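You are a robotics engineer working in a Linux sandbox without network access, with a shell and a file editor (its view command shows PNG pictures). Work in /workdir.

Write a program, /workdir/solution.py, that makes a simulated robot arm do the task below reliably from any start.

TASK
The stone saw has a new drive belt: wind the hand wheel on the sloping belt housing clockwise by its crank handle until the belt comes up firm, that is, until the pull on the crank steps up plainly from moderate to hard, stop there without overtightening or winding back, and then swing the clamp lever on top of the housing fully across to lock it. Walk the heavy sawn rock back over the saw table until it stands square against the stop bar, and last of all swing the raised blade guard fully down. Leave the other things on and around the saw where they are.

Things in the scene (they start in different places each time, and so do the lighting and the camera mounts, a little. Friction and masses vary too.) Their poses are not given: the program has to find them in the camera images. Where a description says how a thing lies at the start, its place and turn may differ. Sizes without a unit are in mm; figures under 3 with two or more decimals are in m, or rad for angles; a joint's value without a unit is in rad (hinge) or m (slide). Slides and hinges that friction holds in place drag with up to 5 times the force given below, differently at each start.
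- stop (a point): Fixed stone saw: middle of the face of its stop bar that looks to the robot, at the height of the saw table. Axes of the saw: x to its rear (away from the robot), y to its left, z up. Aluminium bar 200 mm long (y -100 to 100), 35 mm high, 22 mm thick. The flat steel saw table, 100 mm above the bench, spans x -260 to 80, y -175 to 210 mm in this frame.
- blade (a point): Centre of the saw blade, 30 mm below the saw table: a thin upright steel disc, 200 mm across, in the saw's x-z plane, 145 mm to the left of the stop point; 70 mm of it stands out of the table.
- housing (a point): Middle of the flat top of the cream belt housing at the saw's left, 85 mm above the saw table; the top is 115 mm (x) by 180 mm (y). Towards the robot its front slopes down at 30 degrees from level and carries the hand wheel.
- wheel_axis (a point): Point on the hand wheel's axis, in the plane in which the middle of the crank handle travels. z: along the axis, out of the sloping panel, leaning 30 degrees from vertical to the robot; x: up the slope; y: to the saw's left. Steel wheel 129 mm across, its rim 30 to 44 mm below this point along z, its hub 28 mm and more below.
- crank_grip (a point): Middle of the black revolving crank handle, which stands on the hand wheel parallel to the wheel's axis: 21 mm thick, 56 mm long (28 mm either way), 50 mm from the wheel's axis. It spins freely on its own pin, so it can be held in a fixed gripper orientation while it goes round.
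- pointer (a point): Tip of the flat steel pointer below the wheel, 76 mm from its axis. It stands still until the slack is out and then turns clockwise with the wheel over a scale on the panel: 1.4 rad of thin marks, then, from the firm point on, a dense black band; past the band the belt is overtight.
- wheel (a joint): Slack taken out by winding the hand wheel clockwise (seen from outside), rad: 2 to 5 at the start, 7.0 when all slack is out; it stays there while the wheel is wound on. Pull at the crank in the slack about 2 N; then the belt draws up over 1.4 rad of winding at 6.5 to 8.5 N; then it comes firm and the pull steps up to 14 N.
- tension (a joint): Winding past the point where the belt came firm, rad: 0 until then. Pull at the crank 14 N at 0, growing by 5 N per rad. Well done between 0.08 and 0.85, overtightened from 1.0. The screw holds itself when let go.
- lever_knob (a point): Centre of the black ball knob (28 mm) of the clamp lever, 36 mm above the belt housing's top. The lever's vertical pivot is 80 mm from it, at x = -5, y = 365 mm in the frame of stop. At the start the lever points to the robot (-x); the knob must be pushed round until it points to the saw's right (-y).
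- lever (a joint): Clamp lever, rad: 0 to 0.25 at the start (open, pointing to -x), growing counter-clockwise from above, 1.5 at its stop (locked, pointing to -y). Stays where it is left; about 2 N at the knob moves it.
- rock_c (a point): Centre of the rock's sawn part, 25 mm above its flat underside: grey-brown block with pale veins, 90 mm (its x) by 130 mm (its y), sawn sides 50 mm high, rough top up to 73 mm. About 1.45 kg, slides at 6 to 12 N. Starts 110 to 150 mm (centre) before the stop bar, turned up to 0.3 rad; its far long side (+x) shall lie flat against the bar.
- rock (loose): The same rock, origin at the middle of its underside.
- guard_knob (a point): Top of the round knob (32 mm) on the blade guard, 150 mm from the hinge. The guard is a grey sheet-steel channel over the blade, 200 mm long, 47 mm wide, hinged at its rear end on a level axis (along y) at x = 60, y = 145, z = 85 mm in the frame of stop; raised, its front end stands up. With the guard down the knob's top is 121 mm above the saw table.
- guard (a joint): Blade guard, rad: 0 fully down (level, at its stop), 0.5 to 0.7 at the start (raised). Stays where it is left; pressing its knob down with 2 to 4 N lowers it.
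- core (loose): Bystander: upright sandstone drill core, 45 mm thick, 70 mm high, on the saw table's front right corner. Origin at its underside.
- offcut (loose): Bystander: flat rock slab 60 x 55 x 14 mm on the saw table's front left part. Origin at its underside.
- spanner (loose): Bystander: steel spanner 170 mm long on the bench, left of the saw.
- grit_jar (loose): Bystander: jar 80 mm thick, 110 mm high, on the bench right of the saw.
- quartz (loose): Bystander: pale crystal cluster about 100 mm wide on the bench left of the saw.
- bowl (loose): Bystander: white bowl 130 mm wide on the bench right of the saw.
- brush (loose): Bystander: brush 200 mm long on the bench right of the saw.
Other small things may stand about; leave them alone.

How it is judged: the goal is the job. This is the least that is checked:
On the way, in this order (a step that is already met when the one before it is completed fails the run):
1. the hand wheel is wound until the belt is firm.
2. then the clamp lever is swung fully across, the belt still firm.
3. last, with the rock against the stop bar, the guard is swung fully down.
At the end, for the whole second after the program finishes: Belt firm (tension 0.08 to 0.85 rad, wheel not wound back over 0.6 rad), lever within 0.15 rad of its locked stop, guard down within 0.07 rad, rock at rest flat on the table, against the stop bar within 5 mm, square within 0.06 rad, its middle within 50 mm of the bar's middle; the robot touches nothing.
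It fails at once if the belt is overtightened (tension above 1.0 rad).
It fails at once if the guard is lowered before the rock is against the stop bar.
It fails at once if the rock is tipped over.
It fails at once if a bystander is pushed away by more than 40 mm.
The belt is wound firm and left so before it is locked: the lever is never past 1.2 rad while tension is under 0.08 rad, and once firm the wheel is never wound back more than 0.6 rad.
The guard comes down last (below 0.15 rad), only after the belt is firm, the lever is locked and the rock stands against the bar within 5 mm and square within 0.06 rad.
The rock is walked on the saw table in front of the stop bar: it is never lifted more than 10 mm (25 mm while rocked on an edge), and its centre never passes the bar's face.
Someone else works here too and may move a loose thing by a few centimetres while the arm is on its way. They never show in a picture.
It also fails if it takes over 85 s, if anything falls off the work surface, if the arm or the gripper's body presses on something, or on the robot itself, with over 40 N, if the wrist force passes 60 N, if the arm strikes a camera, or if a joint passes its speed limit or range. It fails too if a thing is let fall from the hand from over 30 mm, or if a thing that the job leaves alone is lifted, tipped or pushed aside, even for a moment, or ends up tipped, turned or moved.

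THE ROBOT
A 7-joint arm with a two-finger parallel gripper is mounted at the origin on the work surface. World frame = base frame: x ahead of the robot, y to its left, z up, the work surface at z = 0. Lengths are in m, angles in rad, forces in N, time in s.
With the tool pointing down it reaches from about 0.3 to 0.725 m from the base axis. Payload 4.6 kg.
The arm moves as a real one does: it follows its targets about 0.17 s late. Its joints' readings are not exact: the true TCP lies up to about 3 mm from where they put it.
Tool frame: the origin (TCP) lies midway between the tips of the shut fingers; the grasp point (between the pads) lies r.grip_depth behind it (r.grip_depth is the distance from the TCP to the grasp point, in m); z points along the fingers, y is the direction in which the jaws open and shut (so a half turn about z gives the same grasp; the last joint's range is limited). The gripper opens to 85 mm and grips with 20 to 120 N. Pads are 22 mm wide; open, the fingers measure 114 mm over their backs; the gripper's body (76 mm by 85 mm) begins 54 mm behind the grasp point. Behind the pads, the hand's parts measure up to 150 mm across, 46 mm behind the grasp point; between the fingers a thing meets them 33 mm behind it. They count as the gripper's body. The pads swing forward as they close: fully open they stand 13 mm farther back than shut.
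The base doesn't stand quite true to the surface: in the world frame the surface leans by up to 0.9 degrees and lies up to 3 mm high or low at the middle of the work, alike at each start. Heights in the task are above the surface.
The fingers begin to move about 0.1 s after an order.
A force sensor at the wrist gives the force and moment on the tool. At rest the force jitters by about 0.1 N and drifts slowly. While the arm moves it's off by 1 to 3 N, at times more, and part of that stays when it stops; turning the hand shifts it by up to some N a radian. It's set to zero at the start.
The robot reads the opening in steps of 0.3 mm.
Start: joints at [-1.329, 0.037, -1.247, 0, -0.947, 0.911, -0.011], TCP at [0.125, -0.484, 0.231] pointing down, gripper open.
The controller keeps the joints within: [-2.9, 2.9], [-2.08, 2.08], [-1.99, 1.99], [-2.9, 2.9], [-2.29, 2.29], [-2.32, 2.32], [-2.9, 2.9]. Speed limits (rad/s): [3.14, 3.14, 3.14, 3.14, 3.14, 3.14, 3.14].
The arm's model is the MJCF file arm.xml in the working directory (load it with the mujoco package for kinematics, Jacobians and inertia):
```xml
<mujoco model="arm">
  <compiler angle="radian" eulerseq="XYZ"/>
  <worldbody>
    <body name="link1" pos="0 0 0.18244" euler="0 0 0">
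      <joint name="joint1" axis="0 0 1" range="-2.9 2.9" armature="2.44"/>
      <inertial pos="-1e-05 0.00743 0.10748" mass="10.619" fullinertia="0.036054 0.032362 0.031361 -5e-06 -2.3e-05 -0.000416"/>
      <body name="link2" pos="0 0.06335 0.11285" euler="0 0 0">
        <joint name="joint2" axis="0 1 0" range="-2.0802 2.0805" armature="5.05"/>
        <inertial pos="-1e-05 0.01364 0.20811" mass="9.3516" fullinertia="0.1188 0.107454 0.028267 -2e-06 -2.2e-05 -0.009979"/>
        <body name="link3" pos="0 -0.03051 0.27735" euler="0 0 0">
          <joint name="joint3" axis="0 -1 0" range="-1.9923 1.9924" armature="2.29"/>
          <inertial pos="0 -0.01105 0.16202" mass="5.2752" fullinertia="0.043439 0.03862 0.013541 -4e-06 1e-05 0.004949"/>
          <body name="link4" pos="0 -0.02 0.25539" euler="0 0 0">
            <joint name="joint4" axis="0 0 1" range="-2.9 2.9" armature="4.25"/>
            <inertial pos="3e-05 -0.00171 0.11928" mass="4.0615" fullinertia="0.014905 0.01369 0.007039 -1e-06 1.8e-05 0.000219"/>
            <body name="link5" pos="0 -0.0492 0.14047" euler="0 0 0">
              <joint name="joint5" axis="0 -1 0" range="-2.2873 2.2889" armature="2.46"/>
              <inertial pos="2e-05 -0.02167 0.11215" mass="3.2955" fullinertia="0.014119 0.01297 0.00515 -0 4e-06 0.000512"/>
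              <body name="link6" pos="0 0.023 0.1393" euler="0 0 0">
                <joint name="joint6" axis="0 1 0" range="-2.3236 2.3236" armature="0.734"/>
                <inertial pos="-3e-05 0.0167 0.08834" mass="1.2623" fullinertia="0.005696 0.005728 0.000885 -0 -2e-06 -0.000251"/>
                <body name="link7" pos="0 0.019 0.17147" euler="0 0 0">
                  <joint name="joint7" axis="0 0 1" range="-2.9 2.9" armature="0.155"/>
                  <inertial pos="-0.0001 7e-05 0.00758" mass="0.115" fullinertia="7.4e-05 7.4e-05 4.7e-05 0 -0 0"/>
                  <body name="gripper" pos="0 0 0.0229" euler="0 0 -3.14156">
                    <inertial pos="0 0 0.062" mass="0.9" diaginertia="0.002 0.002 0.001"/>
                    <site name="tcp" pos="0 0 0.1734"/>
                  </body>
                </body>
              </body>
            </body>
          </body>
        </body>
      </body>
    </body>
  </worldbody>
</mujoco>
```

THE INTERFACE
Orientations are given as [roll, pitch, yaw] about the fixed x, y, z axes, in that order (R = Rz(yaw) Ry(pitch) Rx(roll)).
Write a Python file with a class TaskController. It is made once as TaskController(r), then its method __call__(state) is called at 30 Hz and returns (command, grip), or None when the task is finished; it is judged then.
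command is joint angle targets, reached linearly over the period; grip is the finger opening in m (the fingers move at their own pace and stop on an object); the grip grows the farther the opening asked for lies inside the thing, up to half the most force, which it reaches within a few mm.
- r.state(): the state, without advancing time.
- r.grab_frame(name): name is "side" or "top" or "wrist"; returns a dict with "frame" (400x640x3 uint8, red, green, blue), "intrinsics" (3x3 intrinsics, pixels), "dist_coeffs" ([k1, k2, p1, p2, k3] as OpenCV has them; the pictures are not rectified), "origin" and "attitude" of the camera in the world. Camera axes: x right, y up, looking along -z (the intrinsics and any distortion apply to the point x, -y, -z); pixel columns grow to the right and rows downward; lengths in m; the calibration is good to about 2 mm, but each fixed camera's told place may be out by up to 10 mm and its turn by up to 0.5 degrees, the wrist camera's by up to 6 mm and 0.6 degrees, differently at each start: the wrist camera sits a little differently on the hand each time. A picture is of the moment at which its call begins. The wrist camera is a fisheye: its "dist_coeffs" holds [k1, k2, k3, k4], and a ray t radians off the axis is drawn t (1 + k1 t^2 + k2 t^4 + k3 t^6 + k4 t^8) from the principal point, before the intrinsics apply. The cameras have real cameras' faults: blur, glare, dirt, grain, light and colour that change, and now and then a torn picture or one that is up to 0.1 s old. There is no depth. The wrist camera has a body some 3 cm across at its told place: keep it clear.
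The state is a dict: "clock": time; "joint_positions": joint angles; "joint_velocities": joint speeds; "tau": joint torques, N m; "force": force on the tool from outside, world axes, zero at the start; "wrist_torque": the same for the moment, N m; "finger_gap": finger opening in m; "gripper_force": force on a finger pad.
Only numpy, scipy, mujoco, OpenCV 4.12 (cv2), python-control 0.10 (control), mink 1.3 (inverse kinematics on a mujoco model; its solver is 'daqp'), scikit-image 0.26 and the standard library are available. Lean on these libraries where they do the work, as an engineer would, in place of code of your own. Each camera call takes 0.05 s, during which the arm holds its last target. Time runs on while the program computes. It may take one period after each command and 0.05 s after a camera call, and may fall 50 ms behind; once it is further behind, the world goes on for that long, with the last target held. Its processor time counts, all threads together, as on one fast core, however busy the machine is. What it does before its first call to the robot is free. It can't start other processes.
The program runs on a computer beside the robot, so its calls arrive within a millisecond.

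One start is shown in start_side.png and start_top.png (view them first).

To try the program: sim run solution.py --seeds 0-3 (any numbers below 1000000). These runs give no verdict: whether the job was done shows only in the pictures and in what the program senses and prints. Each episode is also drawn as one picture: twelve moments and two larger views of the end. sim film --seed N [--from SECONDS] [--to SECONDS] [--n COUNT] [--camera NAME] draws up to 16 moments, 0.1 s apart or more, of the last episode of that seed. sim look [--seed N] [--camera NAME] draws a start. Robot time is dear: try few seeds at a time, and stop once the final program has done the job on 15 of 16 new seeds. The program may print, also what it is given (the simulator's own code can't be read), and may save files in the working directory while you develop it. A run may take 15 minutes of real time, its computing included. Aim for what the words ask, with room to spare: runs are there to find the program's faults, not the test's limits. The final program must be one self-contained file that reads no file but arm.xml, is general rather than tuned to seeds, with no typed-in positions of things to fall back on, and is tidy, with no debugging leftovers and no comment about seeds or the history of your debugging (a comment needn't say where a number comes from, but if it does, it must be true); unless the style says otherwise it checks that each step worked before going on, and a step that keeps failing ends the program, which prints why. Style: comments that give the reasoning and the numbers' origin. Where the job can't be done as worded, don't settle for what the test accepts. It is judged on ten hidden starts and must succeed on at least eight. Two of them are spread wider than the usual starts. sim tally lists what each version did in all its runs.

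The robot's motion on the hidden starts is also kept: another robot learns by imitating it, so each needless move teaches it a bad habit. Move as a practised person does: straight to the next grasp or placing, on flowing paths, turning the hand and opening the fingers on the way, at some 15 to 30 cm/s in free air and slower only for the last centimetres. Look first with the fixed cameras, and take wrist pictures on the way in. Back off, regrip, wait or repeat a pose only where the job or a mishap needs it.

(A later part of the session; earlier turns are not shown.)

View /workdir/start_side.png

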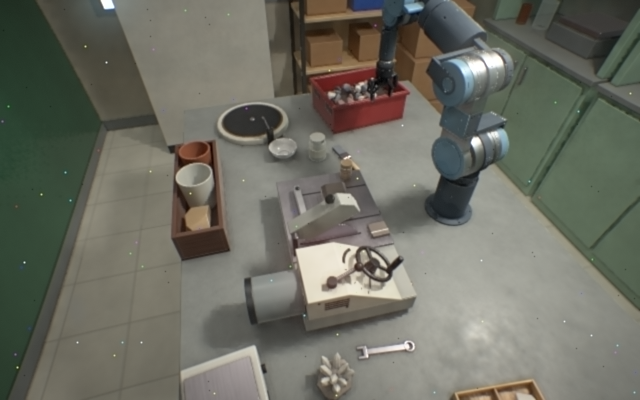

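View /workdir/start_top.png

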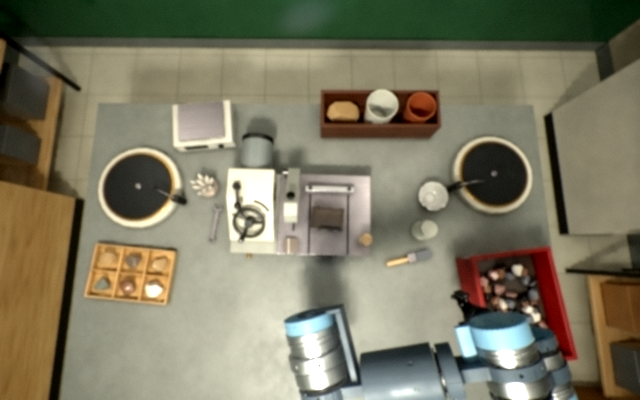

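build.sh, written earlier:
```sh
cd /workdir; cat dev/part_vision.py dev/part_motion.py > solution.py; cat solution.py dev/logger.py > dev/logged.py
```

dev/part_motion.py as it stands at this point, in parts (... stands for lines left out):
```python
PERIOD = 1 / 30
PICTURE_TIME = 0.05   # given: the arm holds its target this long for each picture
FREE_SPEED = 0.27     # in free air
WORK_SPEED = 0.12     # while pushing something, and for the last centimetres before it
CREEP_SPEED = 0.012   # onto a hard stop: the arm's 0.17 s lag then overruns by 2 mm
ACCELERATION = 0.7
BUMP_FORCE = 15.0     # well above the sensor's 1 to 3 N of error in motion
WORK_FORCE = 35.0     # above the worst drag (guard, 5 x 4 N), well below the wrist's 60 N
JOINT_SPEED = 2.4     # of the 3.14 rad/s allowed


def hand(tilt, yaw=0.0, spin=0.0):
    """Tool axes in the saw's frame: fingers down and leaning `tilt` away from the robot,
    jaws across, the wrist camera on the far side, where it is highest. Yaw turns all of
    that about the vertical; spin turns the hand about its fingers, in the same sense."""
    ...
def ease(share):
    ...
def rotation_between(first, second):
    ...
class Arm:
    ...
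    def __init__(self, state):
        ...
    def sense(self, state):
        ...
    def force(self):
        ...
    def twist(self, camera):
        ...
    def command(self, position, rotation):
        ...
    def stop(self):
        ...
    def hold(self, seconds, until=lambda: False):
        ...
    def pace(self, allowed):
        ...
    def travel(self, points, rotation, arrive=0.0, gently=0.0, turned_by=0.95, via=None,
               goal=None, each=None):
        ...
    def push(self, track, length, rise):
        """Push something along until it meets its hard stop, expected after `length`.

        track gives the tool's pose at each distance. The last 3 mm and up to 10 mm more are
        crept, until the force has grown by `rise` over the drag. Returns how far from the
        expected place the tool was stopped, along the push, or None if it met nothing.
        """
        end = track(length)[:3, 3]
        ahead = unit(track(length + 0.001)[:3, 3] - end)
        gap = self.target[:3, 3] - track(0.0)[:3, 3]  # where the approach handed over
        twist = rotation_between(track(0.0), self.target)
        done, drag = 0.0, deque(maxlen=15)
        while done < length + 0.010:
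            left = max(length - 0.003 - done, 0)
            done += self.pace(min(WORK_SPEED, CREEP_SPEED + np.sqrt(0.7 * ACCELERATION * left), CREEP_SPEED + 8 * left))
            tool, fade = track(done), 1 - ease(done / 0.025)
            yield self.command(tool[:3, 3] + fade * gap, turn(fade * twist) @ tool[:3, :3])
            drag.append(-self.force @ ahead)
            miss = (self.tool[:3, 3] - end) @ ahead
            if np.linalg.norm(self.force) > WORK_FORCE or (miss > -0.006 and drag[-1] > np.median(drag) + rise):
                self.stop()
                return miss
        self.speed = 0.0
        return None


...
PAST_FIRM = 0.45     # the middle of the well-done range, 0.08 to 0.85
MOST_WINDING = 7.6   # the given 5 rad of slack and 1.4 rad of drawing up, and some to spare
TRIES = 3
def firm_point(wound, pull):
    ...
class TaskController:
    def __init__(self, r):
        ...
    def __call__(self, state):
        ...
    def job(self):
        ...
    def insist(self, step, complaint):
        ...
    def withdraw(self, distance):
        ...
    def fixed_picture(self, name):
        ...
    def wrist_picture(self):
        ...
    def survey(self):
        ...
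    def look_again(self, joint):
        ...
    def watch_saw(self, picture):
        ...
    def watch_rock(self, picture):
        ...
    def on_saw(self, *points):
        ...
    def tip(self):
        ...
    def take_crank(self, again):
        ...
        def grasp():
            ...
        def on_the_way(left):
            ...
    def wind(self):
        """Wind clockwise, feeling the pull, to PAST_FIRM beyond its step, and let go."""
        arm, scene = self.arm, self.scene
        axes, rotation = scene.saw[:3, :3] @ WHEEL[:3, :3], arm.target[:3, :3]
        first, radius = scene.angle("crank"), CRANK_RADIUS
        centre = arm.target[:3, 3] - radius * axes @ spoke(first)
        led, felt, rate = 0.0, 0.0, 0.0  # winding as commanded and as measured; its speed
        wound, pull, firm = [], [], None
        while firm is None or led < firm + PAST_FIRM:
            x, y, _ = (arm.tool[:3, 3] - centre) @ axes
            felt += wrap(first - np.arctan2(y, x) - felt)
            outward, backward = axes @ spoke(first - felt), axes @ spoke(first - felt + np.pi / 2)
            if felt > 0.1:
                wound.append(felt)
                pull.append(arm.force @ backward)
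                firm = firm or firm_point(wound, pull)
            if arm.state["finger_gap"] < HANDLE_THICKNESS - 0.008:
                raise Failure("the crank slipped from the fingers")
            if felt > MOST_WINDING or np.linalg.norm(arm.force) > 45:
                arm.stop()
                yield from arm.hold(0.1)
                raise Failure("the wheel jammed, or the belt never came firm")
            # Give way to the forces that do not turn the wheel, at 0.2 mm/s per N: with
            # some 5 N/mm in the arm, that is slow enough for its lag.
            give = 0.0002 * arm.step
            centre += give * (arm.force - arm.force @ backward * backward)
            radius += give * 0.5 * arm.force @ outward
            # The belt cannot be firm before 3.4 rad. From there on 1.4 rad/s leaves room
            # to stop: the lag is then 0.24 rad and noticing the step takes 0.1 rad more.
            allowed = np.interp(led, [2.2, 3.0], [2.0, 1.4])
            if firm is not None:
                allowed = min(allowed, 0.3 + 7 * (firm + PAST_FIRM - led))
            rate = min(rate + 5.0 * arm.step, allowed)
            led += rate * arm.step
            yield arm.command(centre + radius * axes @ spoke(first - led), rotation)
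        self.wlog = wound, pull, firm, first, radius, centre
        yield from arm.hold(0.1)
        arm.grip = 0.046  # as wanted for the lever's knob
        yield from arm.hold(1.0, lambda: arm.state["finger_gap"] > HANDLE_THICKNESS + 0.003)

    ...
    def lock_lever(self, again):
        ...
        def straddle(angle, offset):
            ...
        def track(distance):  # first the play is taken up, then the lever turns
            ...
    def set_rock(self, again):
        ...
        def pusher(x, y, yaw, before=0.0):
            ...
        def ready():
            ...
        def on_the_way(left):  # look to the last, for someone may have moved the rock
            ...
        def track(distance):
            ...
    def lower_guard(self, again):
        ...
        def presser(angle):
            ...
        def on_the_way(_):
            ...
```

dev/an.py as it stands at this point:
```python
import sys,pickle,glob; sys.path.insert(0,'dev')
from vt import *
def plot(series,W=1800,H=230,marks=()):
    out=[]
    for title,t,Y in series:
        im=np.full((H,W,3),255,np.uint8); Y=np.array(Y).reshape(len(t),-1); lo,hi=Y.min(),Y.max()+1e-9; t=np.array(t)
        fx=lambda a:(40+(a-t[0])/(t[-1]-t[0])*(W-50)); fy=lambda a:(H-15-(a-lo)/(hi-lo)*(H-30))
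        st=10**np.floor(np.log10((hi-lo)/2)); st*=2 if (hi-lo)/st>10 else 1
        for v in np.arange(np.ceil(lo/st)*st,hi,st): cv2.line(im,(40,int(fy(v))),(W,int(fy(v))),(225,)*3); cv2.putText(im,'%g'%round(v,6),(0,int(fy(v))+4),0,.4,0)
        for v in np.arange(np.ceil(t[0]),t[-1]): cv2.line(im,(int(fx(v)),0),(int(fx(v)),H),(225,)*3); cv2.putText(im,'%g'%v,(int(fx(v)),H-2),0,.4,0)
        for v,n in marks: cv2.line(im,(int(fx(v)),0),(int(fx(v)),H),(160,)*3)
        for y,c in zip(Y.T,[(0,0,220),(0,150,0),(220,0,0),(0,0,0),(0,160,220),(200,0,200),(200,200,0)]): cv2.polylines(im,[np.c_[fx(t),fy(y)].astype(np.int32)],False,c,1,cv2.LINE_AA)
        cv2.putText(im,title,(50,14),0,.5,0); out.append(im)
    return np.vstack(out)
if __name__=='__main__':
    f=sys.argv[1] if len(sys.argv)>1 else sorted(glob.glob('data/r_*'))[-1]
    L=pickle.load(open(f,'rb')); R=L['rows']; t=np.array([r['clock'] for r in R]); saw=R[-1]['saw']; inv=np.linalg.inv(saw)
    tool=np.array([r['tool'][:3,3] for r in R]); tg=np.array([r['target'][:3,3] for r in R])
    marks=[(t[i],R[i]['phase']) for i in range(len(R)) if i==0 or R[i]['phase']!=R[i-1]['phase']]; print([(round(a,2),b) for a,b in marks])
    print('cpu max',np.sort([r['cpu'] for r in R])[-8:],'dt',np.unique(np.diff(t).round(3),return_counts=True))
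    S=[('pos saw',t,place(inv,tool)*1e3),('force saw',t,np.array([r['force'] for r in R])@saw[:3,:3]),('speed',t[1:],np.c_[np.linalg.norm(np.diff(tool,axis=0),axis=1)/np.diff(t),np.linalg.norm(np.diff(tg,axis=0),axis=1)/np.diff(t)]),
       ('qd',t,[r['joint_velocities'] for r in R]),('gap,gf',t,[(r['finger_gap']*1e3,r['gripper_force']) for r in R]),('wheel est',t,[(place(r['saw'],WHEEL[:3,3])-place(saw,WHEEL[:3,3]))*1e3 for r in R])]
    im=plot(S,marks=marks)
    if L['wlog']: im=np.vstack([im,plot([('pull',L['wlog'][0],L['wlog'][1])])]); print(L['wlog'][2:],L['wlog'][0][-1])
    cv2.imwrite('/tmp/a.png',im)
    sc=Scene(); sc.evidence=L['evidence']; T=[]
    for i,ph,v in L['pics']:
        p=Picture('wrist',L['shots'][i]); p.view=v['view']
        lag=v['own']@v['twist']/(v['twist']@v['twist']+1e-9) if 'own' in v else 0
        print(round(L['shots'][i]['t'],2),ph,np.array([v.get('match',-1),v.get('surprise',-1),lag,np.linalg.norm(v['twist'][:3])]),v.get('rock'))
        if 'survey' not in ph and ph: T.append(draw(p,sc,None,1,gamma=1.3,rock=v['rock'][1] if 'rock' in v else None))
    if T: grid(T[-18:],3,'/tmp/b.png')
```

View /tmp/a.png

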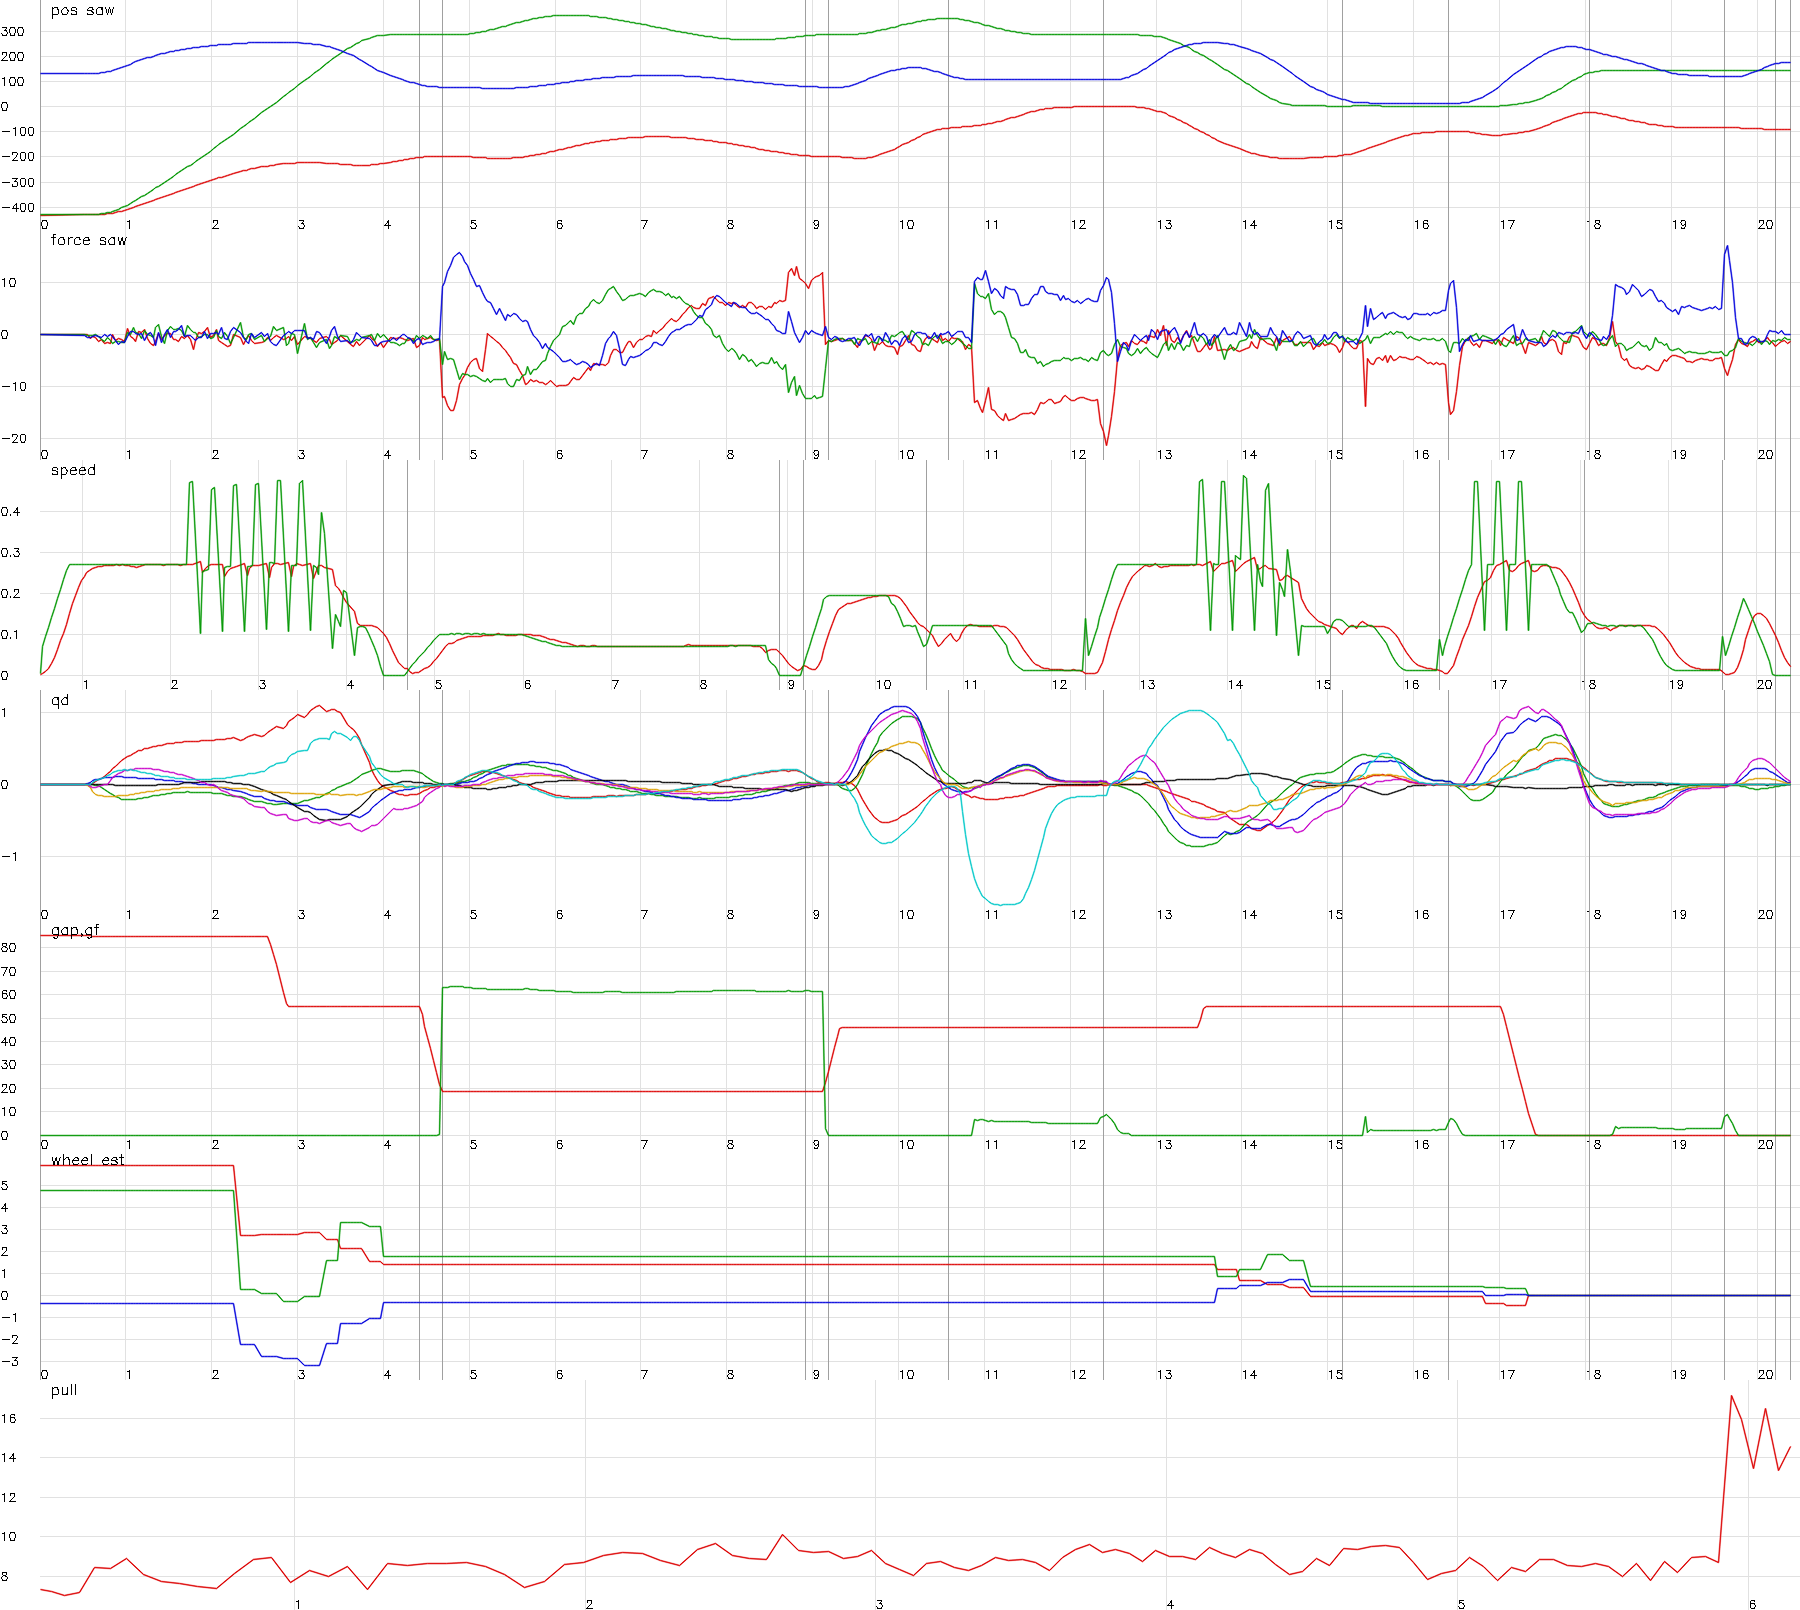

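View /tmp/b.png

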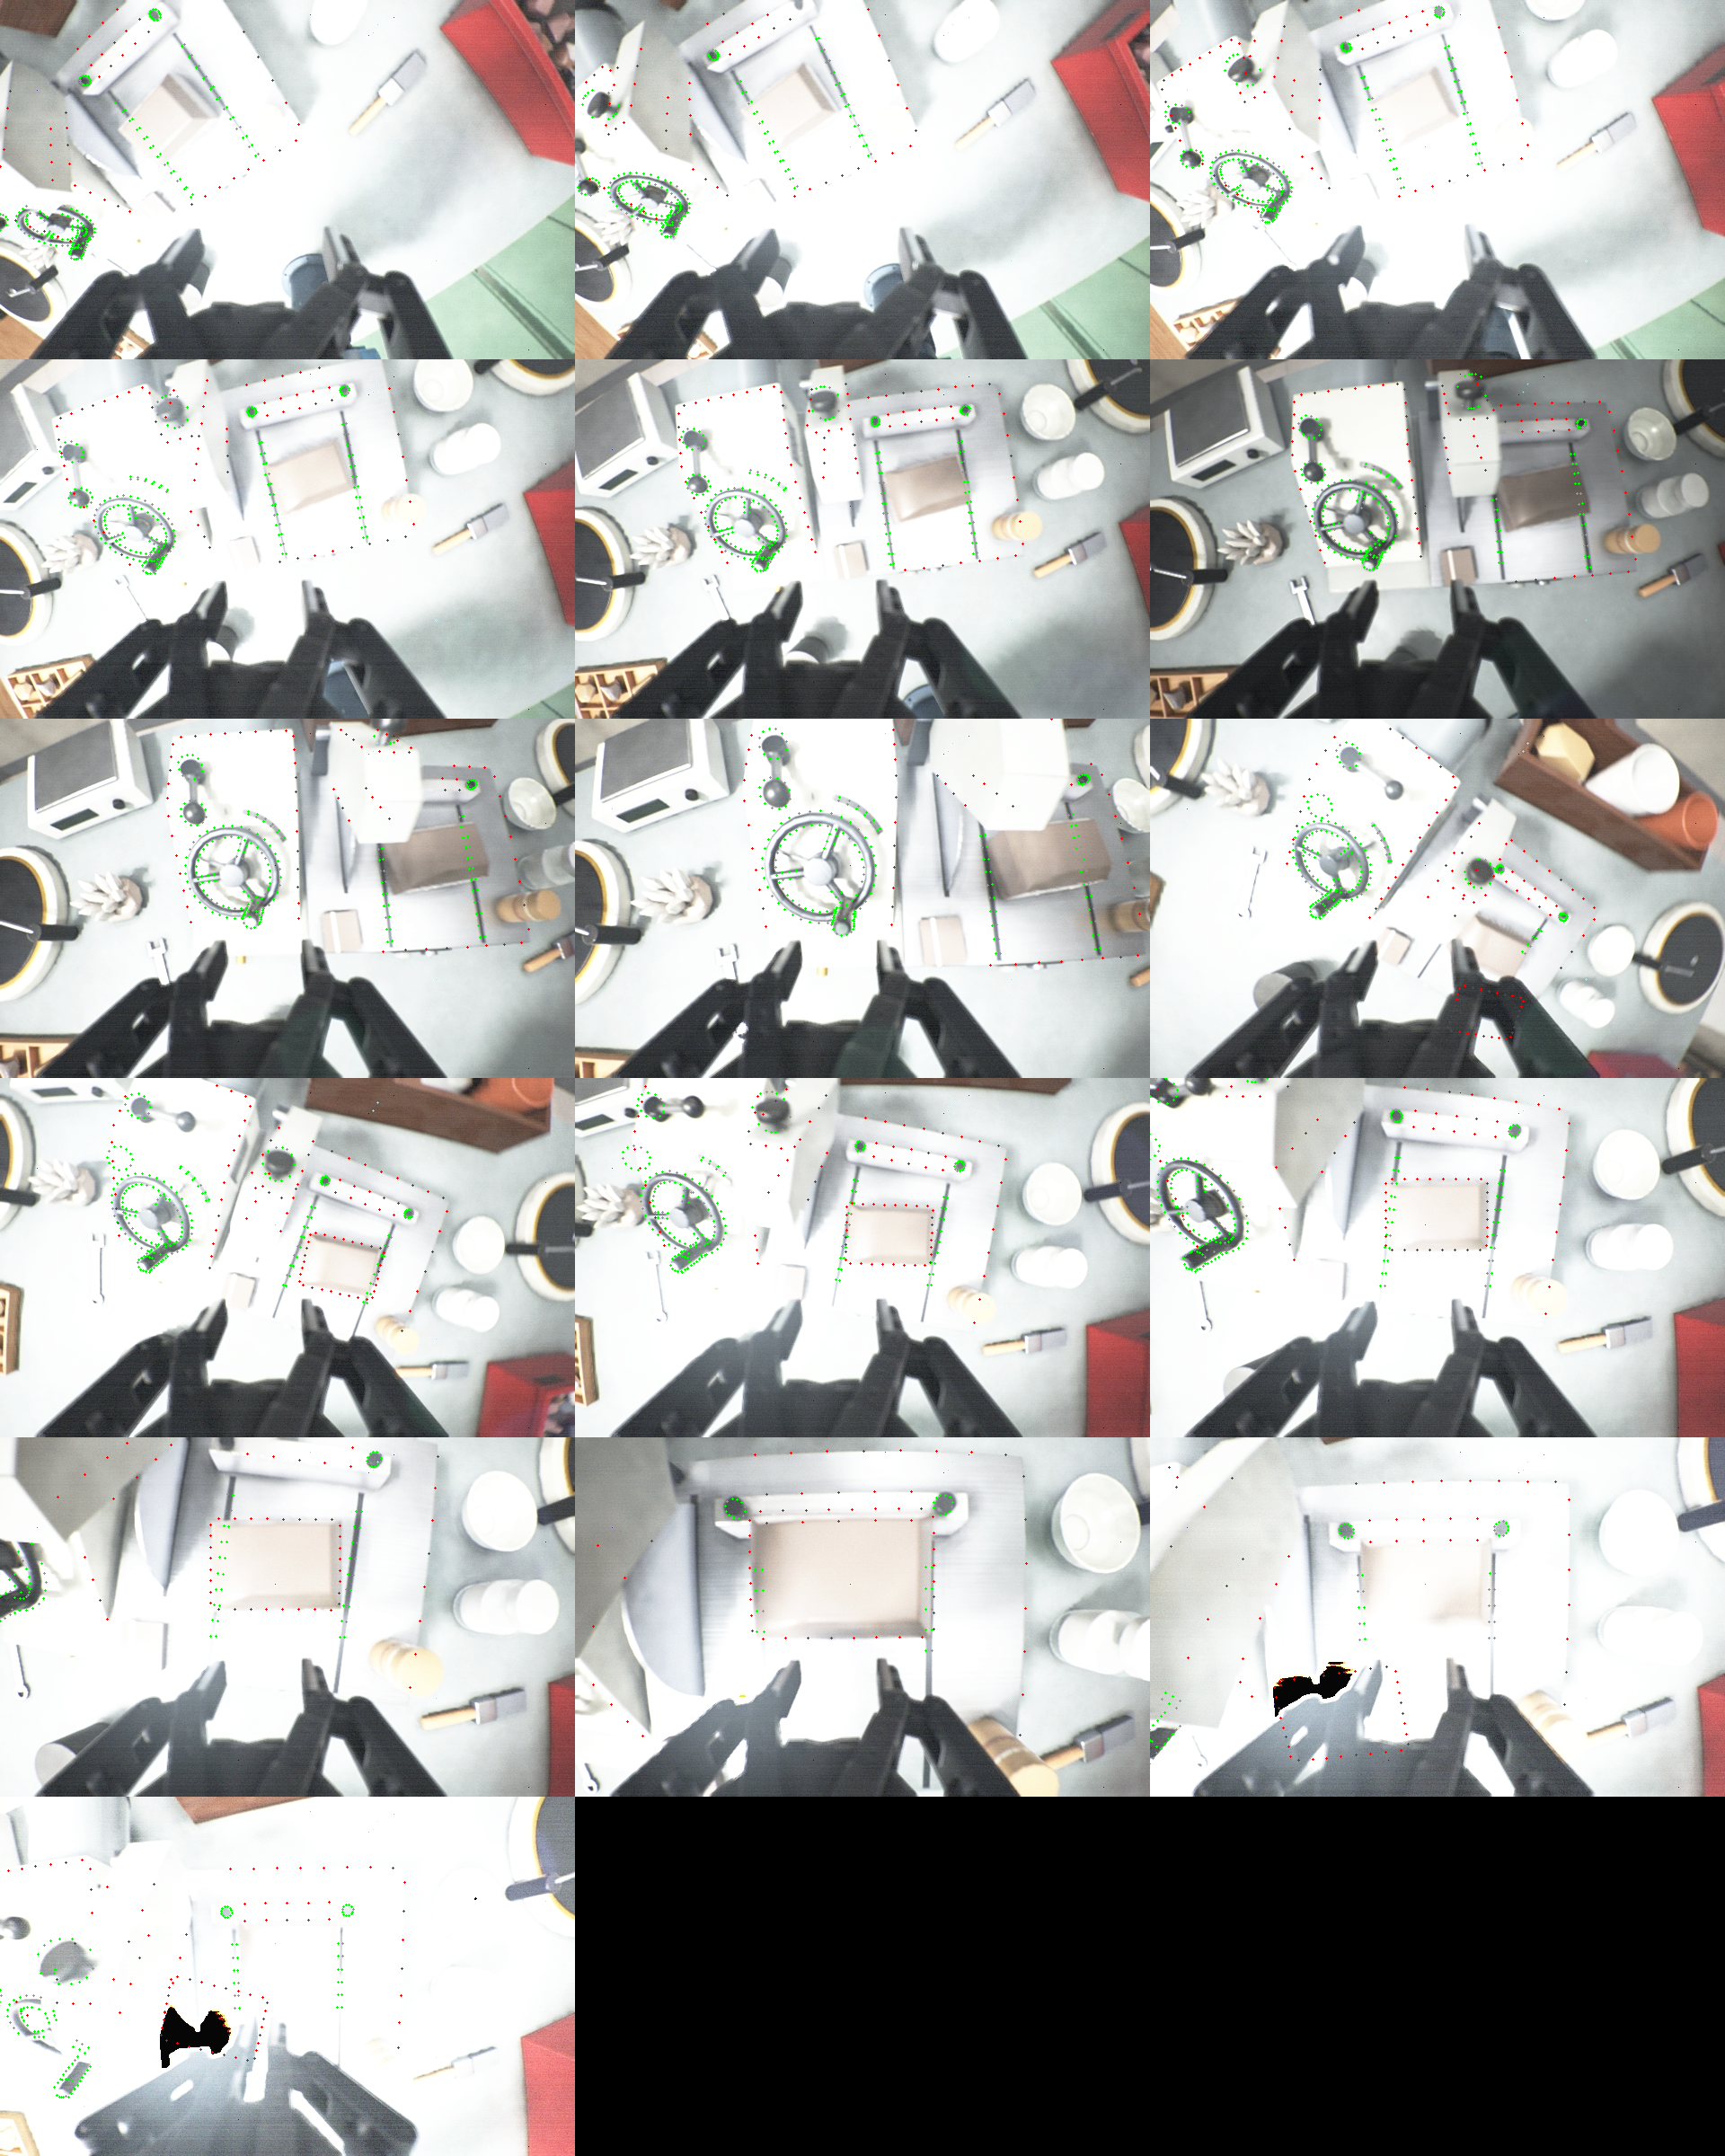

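```bash
cd /workdir; python - <<'E'
s=open('dev/part_motion.py').read()
s=s.replace("""        done, drag = 0.0, deque(maxlen=15)
""","""        done, given, drag = 0.0, np.zeros(3), deque(maxlen=15)
""")
s=s.replace("""            yield self.command(tool[:3, 3] + fade * gap, turn""","""            # The pads stick rather than slide, so give way to forces across the track.
            way = unit(track(done + 0.001)[:3, 3] - tool[:3, 3])
            given += GIVE * self.step * (self.force - self.force @ way * way)
            yield self.command(tool[:3, 3] + fade * gap + given, turn""")
s=s.replace("""JOINT_SPEED = 2.4 ""","""GIVE = 0.0002         # m/s per N: with some 5 N/mm in the arm, slow enough for its lag
JOINT_SPEED = 2.4 """)
s=s.replace("""            # Give way to the forces that do not turn the wheel, at 0.2 mm/s per N: with
            # some 5 N/mm in the arm, that is slow enough for its lag.
            give = 0.0002 * arm.step""","""            # Give way to the forces that do not turn the wheel.
            give = GIVE * arm.step""")
open('dev/part_motion.py','w').write(s)
E
sh dev/build.sh; sim film --seed 0 --from 10.4 --to 12.6 --n 6 --camera wrist; cp pics/part_0_0.png /tmp/c.png; sim run dev/logged.py --seeds 1-4
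cat > dev/sum.py <<'E'
import sys; sys.path.insert(0,'dev')
from an import *
F=sorted(glob.glob('data/r_*'))[-int(sys.argv[1]):]; S=[]
for f in F:
    L=pickle.load(open(f,'rb')); R=L['rows']
    if not L['wlog']: print(f,'no wind'); continue
    w,p,firm,first,rad,c=L['wlog']; r=[r for r in R if r['phase']=='wind/hold'][-1]
    x,y,_=(r['tool'][:3,3]-c)@(r['saw'][:3,:3]@WHEEL[:3,:3]); end=np.arctan2(y,x)
    w=np.array(w);p=np.array(p)
    pk={}
    for r in R:
        k=r['phase'].replace('insist/',''); pk[k]=max(pk.get(k,0),round(np.linalg.norm(r['force'])))
    print(f[-13:],'firm %.2f crank@firm %.2f past %.2f | pre max %.1f post %.1f'%(firm,wrap(first-firm),wrap(first-firm-end),max(np.median(p[i:i+4]) for i in range((w<firm).sum()-4)),np.median(p[w>firm])),list(pk.values()))
    S.append((f,w,p))
cv2.imwrite('/tmp/a.png',plot(S,W=1200,H=150))
E
python dev/sum.py 5
```

View /tmp/a.png

View /tmp/c.png

```text
picture: /workdir/pics/part_1_0.png
seed 1: ran (20.67 s)
  peaks (forces smoothed over 0.04 s; joint_speed as a share of its limit): {'wrist_N': 25.49, 'joint_speed': 0.54}
  printed:
    lever 0.04000000000000001 0.00048334746633309043
    rock [-0.126 -0.003  0.015] 0.00046112767635462685
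    rock after [-0.045 -0.004 -0.03 ]
    guard 0.6049999999999999 0.0018034694866562676
    Done in 19.2 s.
    data/r_1799218275284045745.pkl
seed 2: ran (21.36 s, 0.06 s of it while the program computed)
  peaks (forces smoothed over 0.04 s; joint_speed as a share of its limit): {'wrist_N': 20.87, 'joint_speed': 0.53}
  printed:
    lever 0.24000000000000007 0.000357245877937691
    rock [-0.127  0.003 -0.27 ] 0.0005566713709424595
    rock after [-4.50000000e-02  2.00000000e-03 -3.33066907e-16]
    guard 0.7099999999999999 0.004161812780995618
    Done in 19.9 s.
    data/r_1799218275245019918.pkl
seed 3: ran (21.95 s, 0.08 s of it while the program computed)
  peaks (forces smoothed over 0.04 s; joint_speed as a share of its limit): {'wrist_N': 18.63, 'joint_speed': 0.52}
  printed:
    lever 0.14000000000000004 0.0011405335885510718
    rock [-0.143 -0.005  0.21 ] 0.0005595587435201245
    rock after [-4.50000000e-02  5.00000000e-03 -3.33066907e-16]
    guard 0.7099999999999999 0.0025936522292509395
    Done in 20.5 s.
    data/r_1799218275237239428.pkl
seed 4: ran (21.33 s)
  peaks (forces smoothed over 0.04 s; joint_speed as a share of its limit): {'wrist_N': 20.82, 'joint_speed': 0.53}
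  printed:
    lever 0.20000000000000004 0.001083501499845052
    rock [-0.141 -0.002 -0.21 ] 0.000788449806877016
    rock after [-0.045  0.002 -0.03 ]
    guard 0.65 0.002391479205322217
    Done in 19.9 s.
    data/r_1799218275244275558.pkl
seed 1 drawn, picture: /workdir/pics/film_19_1.png
seed 2 drawn, picture: /workdir/pics/film_19_2.png
seed 3 drawn, picture: /workdir/pics/film_19_3.png
seed 4 drawn, picture: /workdir/pics/film_19_4.png
4 run
224010031.pkl firm 5.90 crank@firm -2.13 past 0.40 | pre max 9.5 post 15.2 [4, 2, 21, 17, 4, 20, 24, 15, 19, 12, 19, 3, 2]
237239428.pkl firm 5.32 crank@firm -2.11 past 0.39 | pre max 7.9 post 13.9 [3, 6, 18, 16, 3, 15, 20, 15, 15, 10, 17, 1, 1]
244275558.pkl firm 4.83 crank@firm -2.14 past 0.40 | pre max 9.0 post 15.6 [4, 3, 21, 18, 3, 15, 20, 16, 13, 9, 16, 1, 1]
245019918.pkl firm 4.50 crank@firm -2.12 past 0.38 | pre max 9.4 post 14.9 [3, 2, 22, 17, 3, 15, 19, 11, 16, 10, 19, 1, 1]
284045745.pkl firm 4.04 crank@firm -2.15 past 0.39 | pre max 8.2 post 15.2 [4, 5, 26, 16, 3, 14, 19, 11, 17, 9, 19, 2, 1]
```

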